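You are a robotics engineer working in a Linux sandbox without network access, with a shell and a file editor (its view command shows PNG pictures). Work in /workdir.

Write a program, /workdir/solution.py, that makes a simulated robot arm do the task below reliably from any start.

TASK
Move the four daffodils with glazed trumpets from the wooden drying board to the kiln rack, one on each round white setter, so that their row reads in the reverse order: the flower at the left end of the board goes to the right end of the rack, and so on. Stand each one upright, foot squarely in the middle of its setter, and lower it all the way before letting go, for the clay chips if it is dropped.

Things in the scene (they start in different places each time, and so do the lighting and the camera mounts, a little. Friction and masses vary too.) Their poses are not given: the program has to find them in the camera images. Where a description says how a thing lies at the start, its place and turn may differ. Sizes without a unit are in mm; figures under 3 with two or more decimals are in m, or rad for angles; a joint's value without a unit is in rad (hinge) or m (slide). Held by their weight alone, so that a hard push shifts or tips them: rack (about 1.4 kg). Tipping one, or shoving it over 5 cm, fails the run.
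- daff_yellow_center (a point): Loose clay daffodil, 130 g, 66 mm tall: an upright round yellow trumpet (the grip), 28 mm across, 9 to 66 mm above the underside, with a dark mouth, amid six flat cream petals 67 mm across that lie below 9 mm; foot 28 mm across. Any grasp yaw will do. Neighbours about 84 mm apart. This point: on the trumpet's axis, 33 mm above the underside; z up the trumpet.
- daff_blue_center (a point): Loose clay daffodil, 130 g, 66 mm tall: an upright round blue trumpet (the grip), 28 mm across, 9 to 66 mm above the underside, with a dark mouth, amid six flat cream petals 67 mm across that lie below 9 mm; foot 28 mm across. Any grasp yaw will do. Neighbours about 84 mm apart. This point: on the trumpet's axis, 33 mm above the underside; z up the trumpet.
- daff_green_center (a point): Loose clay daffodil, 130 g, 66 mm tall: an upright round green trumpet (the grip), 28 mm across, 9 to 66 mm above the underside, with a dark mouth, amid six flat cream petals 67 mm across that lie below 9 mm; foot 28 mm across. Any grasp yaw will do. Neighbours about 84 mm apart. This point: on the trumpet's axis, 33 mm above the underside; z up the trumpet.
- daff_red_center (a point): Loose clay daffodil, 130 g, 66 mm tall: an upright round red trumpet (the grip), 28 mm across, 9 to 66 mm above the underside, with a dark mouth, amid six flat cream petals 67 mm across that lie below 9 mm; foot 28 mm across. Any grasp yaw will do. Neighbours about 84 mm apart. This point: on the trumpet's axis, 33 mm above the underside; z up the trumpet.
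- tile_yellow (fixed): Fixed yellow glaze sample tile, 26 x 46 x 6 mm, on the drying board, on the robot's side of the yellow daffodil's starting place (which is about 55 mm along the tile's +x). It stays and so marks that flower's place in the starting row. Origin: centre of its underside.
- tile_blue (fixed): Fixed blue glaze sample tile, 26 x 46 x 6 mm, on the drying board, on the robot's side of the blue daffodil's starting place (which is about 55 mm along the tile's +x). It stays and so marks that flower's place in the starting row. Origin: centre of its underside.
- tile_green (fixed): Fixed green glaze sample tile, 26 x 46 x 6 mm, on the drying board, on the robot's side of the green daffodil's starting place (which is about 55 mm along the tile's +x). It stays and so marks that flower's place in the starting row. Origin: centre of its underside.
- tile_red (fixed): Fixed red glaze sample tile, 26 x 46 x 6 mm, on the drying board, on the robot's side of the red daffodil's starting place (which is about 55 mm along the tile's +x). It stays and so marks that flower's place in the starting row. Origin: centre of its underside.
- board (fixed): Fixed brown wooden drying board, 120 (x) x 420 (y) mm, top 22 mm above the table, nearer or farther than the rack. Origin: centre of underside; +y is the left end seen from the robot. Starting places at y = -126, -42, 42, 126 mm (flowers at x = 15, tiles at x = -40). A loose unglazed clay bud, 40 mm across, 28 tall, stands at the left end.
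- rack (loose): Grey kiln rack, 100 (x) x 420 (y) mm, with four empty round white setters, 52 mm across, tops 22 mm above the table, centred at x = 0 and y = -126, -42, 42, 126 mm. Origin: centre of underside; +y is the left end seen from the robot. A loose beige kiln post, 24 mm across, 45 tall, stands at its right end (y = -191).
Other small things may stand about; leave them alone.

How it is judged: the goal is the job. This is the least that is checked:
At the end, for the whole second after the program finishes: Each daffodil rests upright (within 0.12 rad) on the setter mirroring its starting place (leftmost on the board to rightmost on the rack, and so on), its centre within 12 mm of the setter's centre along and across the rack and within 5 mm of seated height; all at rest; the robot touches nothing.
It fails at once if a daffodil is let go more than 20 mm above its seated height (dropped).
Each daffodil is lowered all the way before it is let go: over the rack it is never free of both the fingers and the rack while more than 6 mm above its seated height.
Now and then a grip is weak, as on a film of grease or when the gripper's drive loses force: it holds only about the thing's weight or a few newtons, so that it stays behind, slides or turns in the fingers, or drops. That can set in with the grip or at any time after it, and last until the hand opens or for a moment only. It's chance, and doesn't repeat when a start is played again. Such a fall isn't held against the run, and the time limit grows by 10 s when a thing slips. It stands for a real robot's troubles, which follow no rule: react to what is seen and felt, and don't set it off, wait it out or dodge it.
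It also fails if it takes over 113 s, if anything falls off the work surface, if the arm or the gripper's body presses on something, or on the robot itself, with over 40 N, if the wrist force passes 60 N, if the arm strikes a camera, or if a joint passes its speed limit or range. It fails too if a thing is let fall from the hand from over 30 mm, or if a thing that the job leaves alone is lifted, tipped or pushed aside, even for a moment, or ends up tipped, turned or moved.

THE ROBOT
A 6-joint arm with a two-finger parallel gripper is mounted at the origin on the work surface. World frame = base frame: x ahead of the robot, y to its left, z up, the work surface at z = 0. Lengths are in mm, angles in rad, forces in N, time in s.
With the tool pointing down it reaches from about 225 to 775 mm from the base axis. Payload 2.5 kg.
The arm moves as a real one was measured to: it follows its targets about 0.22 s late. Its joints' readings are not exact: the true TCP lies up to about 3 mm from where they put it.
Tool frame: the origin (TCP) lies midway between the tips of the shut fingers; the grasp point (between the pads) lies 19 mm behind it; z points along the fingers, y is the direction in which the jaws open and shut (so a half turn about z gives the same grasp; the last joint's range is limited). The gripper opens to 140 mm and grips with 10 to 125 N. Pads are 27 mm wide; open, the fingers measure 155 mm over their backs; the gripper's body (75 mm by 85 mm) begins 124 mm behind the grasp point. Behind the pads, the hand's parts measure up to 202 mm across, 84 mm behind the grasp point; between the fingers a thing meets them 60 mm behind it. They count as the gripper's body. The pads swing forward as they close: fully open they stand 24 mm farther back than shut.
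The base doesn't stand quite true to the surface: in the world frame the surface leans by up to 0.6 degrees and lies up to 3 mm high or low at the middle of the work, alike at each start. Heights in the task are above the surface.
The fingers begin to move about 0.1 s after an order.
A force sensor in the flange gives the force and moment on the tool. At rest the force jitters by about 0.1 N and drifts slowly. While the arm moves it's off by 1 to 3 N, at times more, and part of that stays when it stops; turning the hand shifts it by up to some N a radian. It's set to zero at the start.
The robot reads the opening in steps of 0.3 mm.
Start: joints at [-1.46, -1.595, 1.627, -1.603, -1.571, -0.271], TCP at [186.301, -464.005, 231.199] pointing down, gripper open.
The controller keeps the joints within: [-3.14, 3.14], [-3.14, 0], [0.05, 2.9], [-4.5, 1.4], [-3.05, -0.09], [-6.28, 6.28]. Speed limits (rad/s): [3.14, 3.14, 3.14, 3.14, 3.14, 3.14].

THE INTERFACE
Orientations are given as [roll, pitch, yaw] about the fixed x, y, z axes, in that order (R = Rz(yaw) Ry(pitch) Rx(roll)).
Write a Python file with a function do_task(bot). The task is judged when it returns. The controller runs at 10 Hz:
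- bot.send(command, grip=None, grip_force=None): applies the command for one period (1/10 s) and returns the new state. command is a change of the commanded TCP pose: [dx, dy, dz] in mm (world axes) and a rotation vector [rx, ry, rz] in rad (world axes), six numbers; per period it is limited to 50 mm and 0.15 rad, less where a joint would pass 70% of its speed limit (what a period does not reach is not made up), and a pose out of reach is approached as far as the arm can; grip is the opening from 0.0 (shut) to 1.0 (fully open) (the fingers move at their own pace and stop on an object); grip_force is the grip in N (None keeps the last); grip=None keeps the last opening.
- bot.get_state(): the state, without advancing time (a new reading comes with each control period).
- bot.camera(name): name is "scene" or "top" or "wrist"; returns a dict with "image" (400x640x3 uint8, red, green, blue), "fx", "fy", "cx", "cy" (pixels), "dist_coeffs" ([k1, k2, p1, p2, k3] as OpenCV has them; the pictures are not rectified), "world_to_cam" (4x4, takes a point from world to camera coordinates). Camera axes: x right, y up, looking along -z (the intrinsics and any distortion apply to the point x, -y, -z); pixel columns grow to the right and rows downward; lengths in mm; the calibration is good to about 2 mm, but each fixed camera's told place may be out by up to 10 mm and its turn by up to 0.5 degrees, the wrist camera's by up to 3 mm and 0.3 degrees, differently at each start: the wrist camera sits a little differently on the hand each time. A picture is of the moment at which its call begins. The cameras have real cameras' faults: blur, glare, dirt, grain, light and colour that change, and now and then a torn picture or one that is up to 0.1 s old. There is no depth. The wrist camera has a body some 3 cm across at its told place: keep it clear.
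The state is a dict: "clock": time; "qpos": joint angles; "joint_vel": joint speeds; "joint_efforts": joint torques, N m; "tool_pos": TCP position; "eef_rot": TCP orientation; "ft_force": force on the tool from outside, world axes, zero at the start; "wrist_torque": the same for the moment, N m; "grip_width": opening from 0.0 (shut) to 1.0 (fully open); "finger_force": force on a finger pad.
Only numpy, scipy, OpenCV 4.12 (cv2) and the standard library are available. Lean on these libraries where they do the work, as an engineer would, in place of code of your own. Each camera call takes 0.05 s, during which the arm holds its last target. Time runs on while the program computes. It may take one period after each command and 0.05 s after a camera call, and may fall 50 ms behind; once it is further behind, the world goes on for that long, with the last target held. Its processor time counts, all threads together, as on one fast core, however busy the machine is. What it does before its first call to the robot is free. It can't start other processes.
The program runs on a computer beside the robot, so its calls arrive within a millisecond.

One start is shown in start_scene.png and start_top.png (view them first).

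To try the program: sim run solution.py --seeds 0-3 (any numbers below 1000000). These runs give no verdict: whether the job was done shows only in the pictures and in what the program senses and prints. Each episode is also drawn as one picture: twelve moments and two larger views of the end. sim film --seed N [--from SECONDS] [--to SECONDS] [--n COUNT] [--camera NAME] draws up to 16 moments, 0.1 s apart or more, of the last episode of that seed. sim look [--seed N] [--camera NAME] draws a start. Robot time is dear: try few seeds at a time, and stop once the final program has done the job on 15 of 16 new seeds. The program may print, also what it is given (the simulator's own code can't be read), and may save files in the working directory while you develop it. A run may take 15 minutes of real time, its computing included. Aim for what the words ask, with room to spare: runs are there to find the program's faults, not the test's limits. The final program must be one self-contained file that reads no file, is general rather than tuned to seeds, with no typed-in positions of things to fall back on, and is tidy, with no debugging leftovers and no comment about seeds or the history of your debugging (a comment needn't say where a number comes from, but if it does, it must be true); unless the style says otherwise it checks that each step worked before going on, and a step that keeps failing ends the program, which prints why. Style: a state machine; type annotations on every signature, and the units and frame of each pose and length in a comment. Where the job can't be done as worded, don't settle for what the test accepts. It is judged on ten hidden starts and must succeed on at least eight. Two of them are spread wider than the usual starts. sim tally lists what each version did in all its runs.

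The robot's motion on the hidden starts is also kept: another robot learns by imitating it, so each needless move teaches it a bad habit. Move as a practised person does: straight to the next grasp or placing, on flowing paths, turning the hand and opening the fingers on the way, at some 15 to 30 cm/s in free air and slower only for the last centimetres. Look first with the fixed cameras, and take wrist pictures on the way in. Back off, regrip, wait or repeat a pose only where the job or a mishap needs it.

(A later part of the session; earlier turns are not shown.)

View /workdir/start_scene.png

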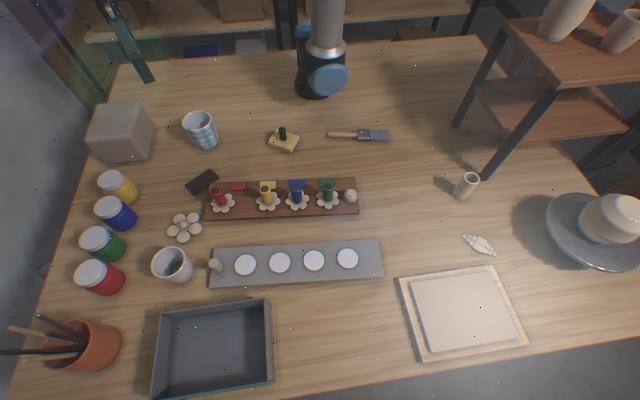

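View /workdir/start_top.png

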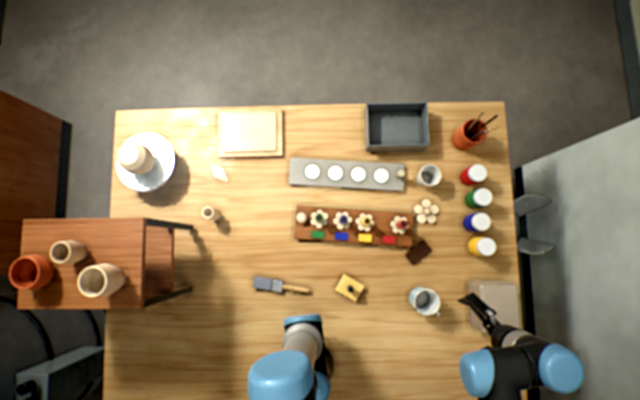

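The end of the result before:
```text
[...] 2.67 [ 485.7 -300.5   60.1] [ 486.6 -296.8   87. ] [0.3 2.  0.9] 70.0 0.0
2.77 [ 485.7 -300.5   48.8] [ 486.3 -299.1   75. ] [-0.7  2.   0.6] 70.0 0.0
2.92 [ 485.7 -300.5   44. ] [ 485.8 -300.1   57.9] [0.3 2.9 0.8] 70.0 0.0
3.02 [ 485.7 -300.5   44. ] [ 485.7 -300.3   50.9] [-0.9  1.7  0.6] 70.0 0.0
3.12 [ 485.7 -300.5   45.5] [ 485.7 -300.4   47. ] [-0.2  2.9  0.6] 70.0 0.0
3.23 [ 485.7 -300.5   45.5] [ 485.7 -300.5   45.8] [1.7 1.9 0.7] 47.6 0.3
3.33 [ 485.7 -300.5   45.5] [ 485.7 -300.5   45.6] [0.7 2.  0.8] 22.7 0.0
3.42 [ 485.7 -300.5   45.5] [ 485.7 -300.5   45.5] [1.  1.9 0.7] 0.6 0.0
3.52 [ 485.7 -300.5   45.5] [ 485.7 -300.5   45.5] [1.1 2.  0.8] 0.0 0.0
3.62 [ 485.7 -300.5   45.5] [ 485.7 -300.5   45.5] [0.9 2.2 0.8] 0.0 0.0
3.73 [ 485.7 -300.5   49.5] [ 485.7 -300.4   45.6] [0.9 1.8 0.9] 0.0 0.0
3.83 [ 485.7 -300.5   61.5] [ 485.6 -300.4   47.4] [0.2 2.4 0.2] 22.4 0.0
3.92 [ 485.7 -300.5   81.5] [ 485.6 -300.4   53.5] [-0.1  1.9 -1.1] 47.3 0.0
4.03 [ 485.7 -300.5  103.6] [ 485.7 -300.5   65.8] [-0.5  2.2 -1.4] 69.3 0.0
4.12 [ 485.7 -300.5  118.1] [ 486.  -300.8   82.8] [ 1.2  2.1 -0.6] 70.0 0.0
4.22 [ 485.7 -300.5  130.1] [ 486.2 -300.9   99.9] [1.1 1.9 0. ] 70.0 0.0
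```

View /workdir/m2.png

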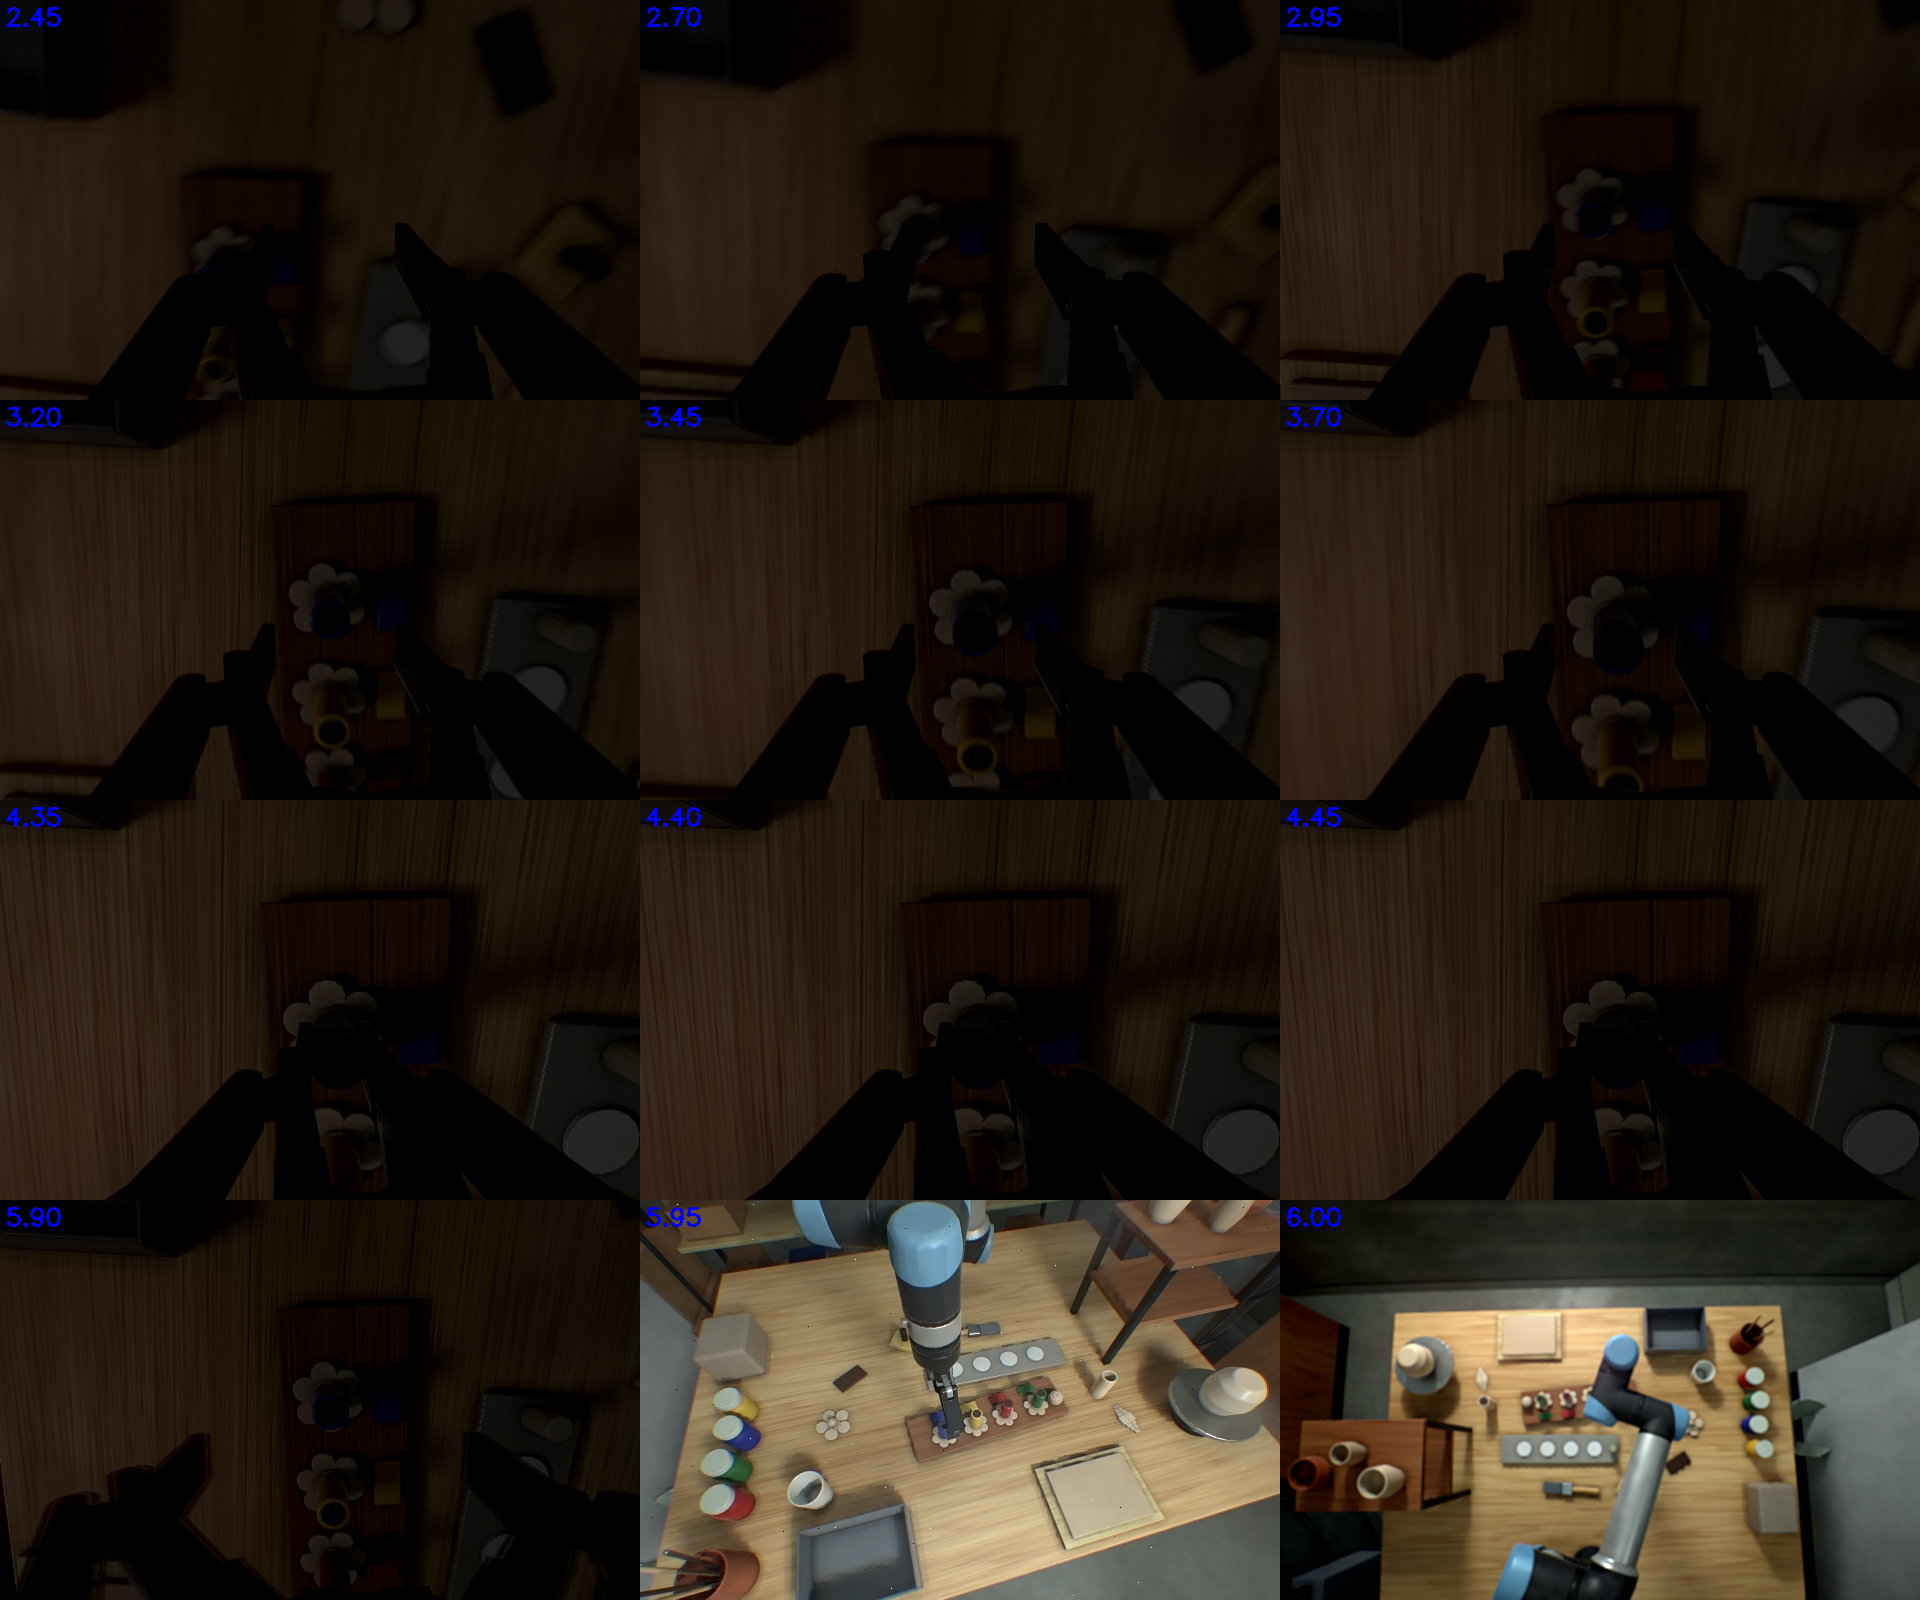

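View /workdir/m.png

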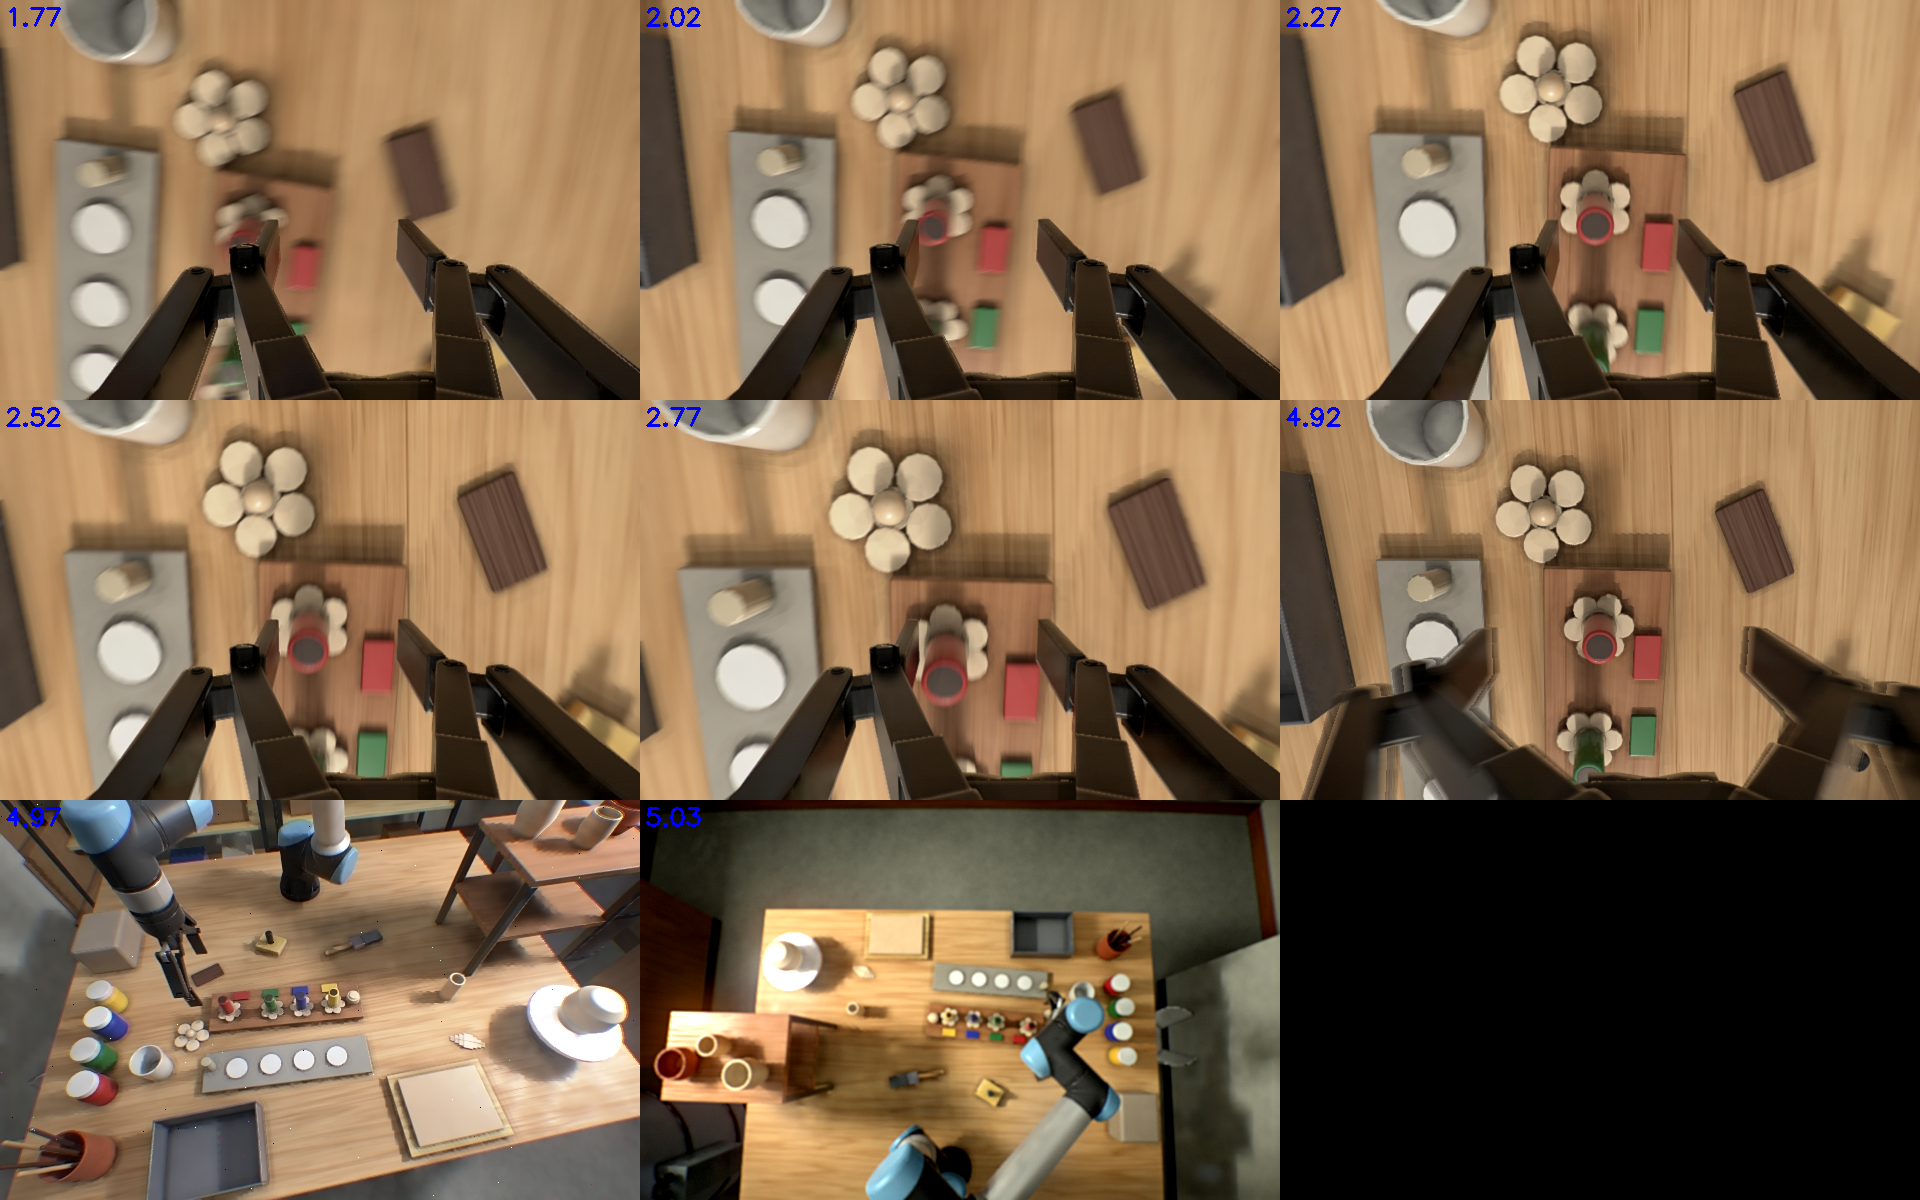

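```bash
cd /workdir; mkdir -p lk; for s in $(seq 0 59); do for c in wrist scene top; do p=$(sim look --seed $s --camera $c | awk '{print $2}'); mv $p lk/${c}_$s.png; done; done; python3 -c "
import cv2,numpy as np
for c in('wrist','scene'):
    I=[cv2.imread(f'lk/{c}_{s}.png') for s in range(60)]
    if c=='scene':I=[i[110:335,130:490] for i in I]
    I=[cv2.putText(cv2.resize(i,(304,190),interpolation=3),str(k),(3,18),0,.6,(255,0,0),2) for k,i in enumerate(I)]
    cv2.imwrite(f'm_{c}.png',np.vstack([np.hstack(I[r*6:r*6+6]) for r in range(10)]))
for c in('wrist','scene','top'):print(c,[int(np.median(cv2.imread(f'lk/{c}_{s}.png')[100:300,150:500])) for s in range(60)])
"
```

View /workdir/m_wrist.png

View /workdir/m_scene.png

```text
wrist [138, 13, 110, 55, 115, 9, 123, 65, 96, 104, 119, 119, 13, 106, 95, 127, 109, 27, 23, 20, 10, 9, 9, 162, 161, 73, 116, 123, 79, 107, 106, 15, 37, 71, 117, 153, 109, 104, 32, 102, 99, 23, 118, 112, 23, 124, 116, 80, 15, 126, 55, 115, 40, 142, 12, 120, 93, 60, 125, 57]
scene [142, 124, 138, 139, 125, 127, 136, 84, 177, 148, 124, 110, 146, 153, 143, 97, 117, 153, 102, 144, 84, 91, 140, 105, 121, 87, 108, 164, 131, 146, 140, 139, 143, 120, 96, 155, 142, 90, 163, 95, 129, 105, 142, 87, 142, 122, 111, 94, 112, 132, 87, 138, 96, 131, 89, 127, 143, 143, 121, 111]
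top [154, 122, 99, 158, 122, 174, 106, 134, 35, 255, 167, 255, 177, 124, 139, 158, 161, 158, 249, 97, 128, 134, 131, 119, 63, 158, 137, 130, 50, 111, 127, 137, 52, 113, 119, 125, 160, 209, 119, 149, 169, 149, 90, 115, 148, 130, 38, 38, 151, 109, 33, 78, 99, 158, 234, 109, 255, 73, 152, 105]
```

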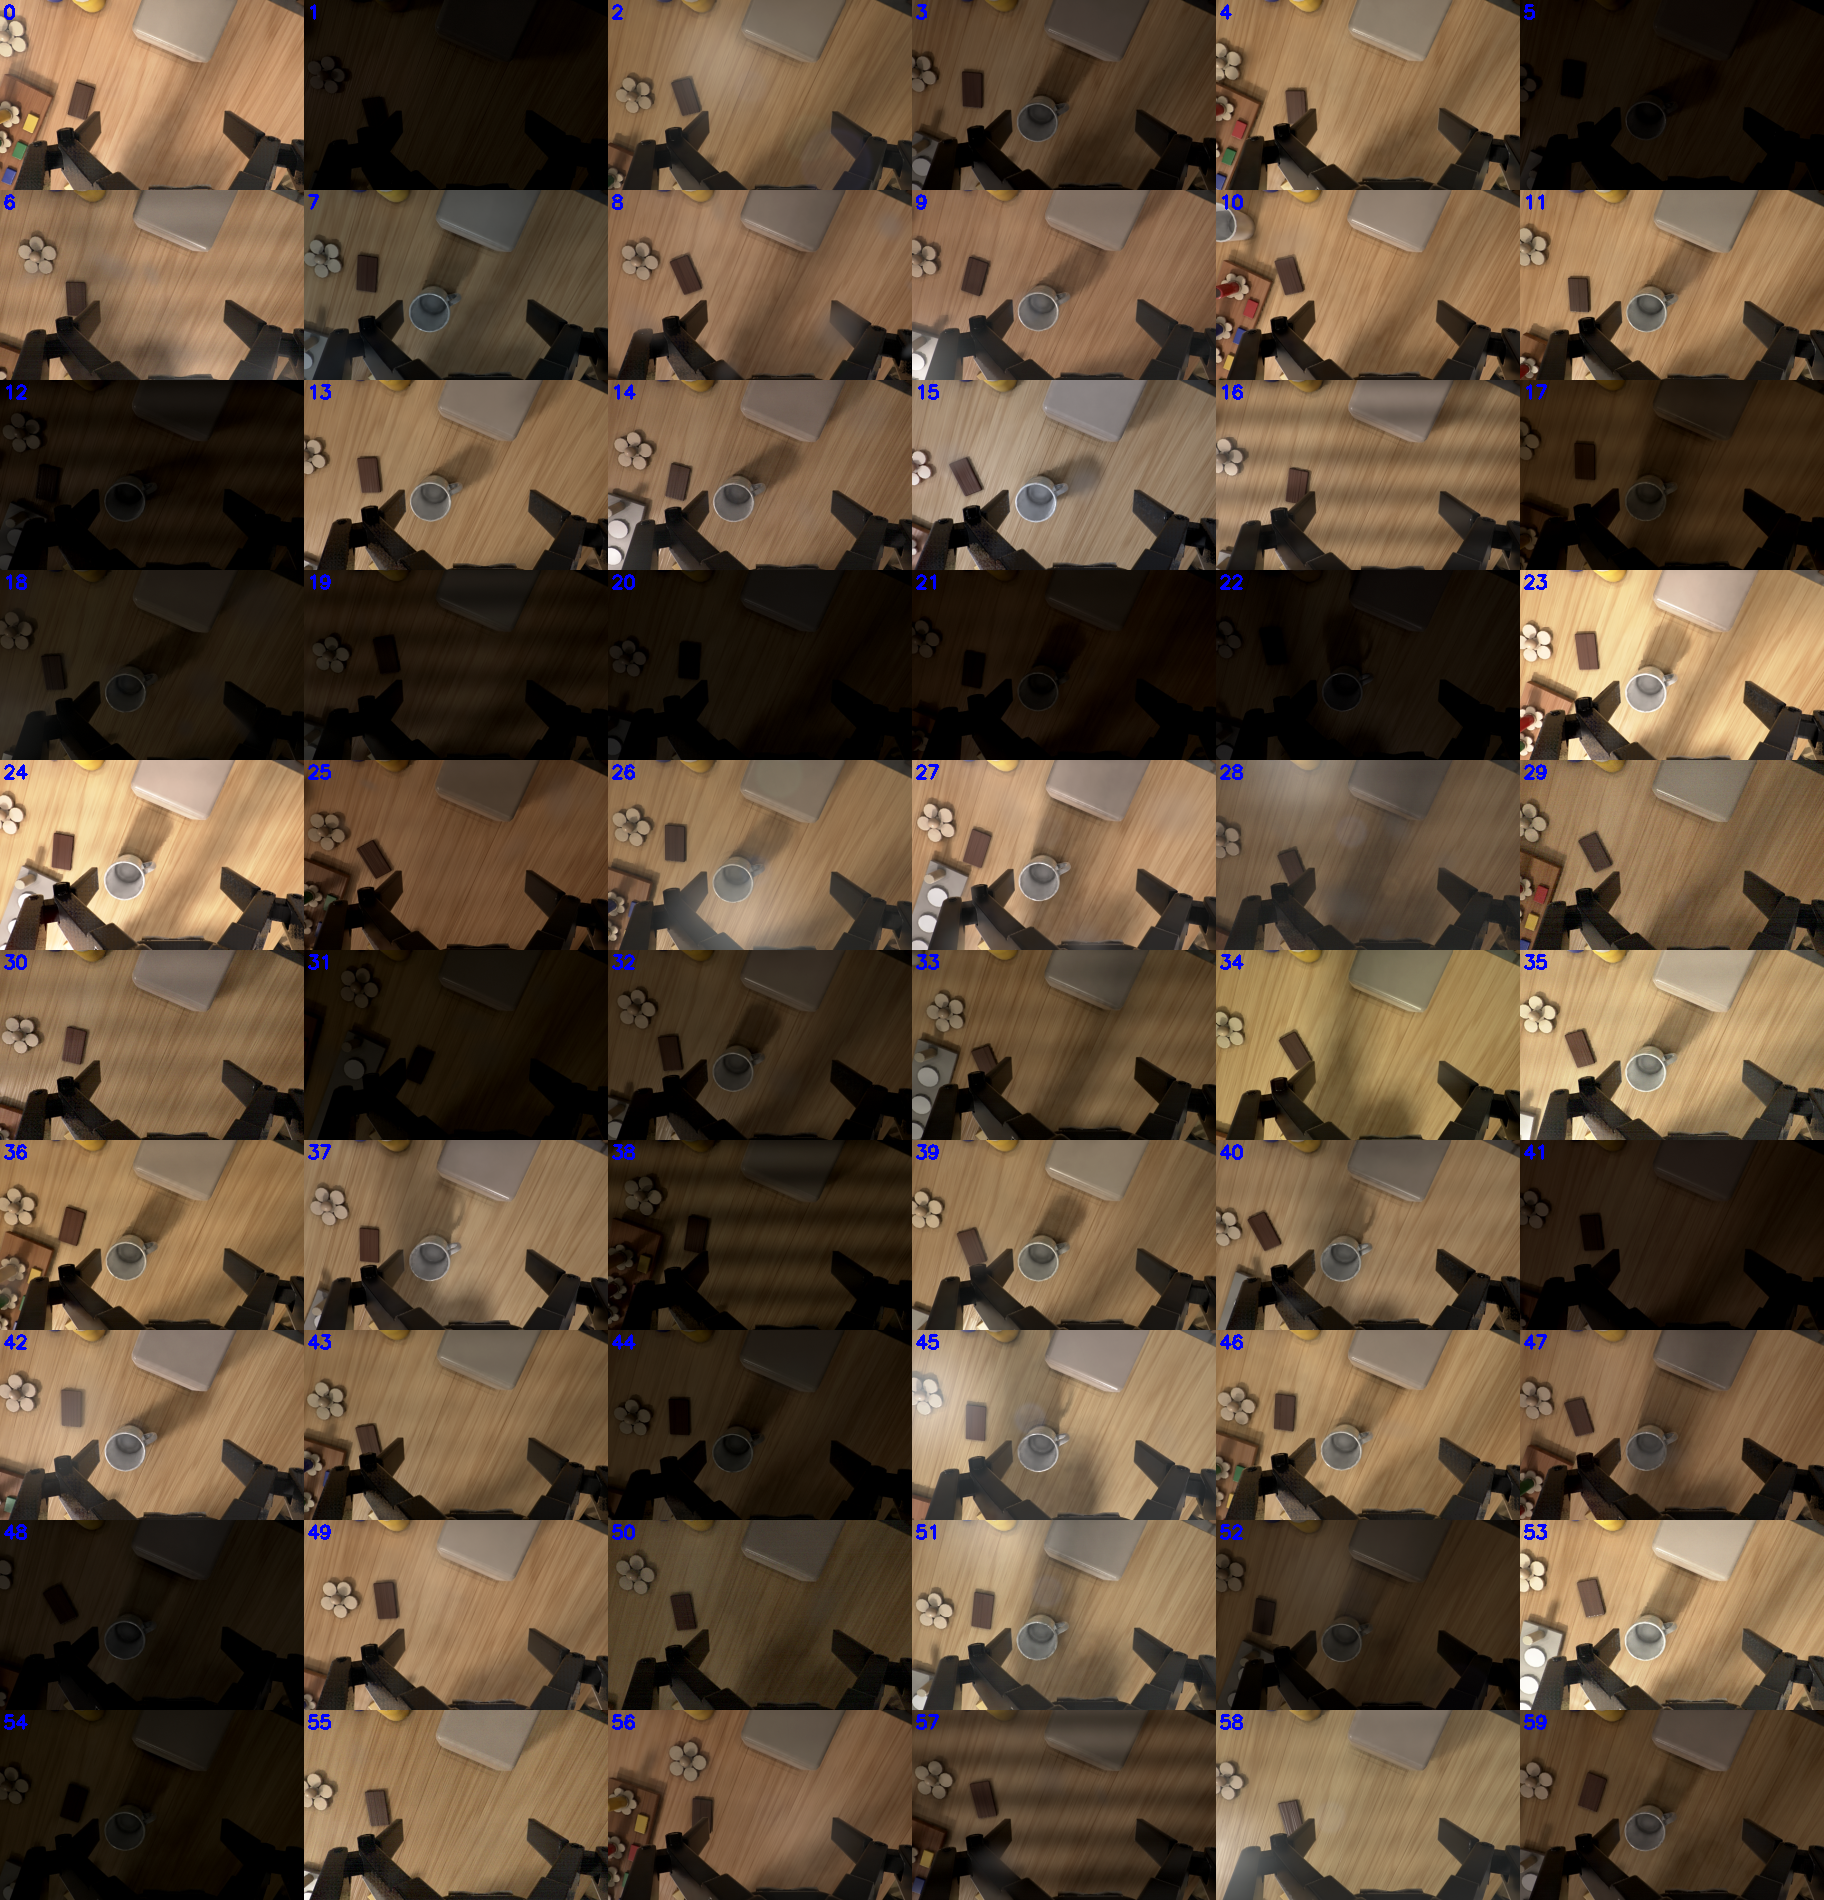

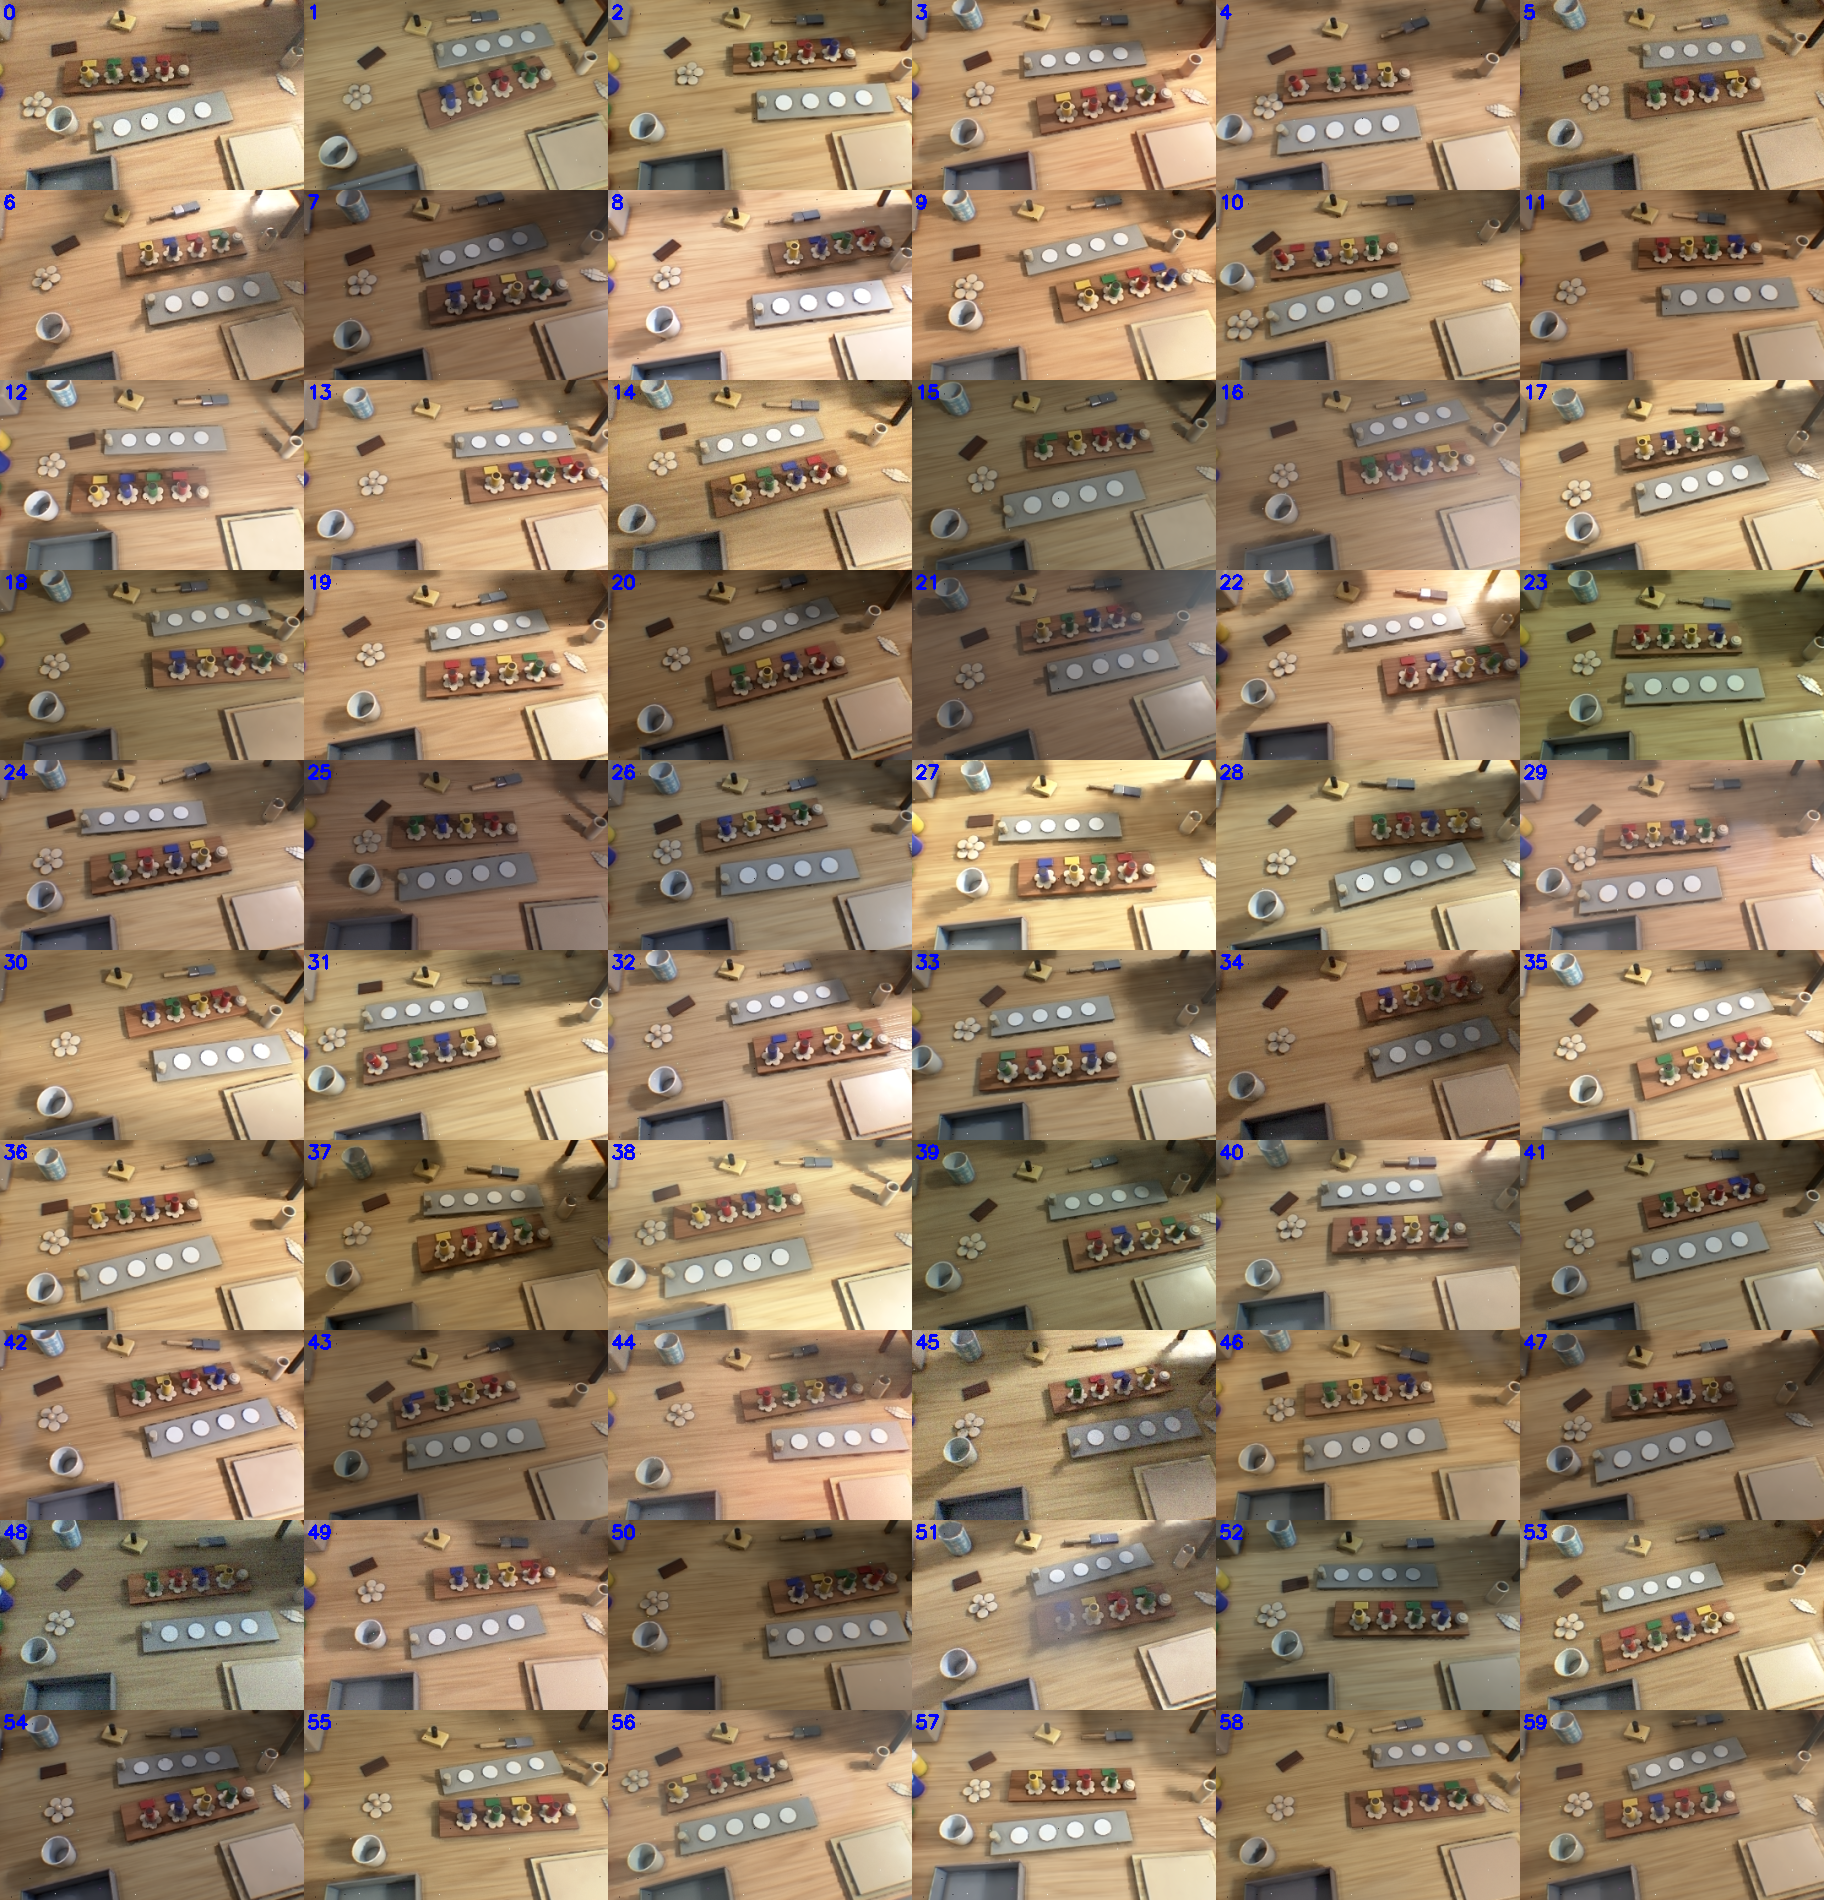

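```bash
cd /workdir; python3 -c "
import pickle,cv2,numpy as np
T=[]
for f,ks in(('d/run1799225591282048401.pkl',(2,3,5,6)),('d/run1799225649911470697.pkl',(3,5,8,14,20,24,40,47)),('d/run1799225656107065189.pkl',(4,6,10,27))):
    W=[c for n,s,c in pickle.load(open(f,'rb')) if n=='wrist']
    for k in ks:
        im=W[k]['image'][150:310,255:415].astype('f4');print(np.percentile(im,[10,50,90,99]))
        T.append(cv2.resize(np.clip((im/np.percentile(im,99))**.6*255,0,255).astype('u1')[...,::-1],None,fx=3,fy=3,interpolation=0))
cv2.imwrite('m.png',np.vstack([np.hstack(T[i:i+4]) for i in range(0,16,4)]))"
```

View /workdir/m.png

```text
[ 0.  2. 19. 32.]
[ 0.  3. 22. 34.]
[ 0.  3. 22. 36.]
[ 0.  0. 21. 35.]
[ 0.  1. 23. 39.]
[ 0.  0. 18. 35.]
[ 0.  0. 19. 36.]
[ 0.  5. 26. 41.]
[ 0.  1. 21. 37.]
[ 0.  0. 21. 37.]
[ 0.  0. 23. 39.]
[ 0.  2. 26. 39.]
[ 51.  94. 172. 222.]
[ 28.  78. 155. 221.]
[ 33.    81.   155.   219.01]
[ 28.  76. 148. 203.]
```

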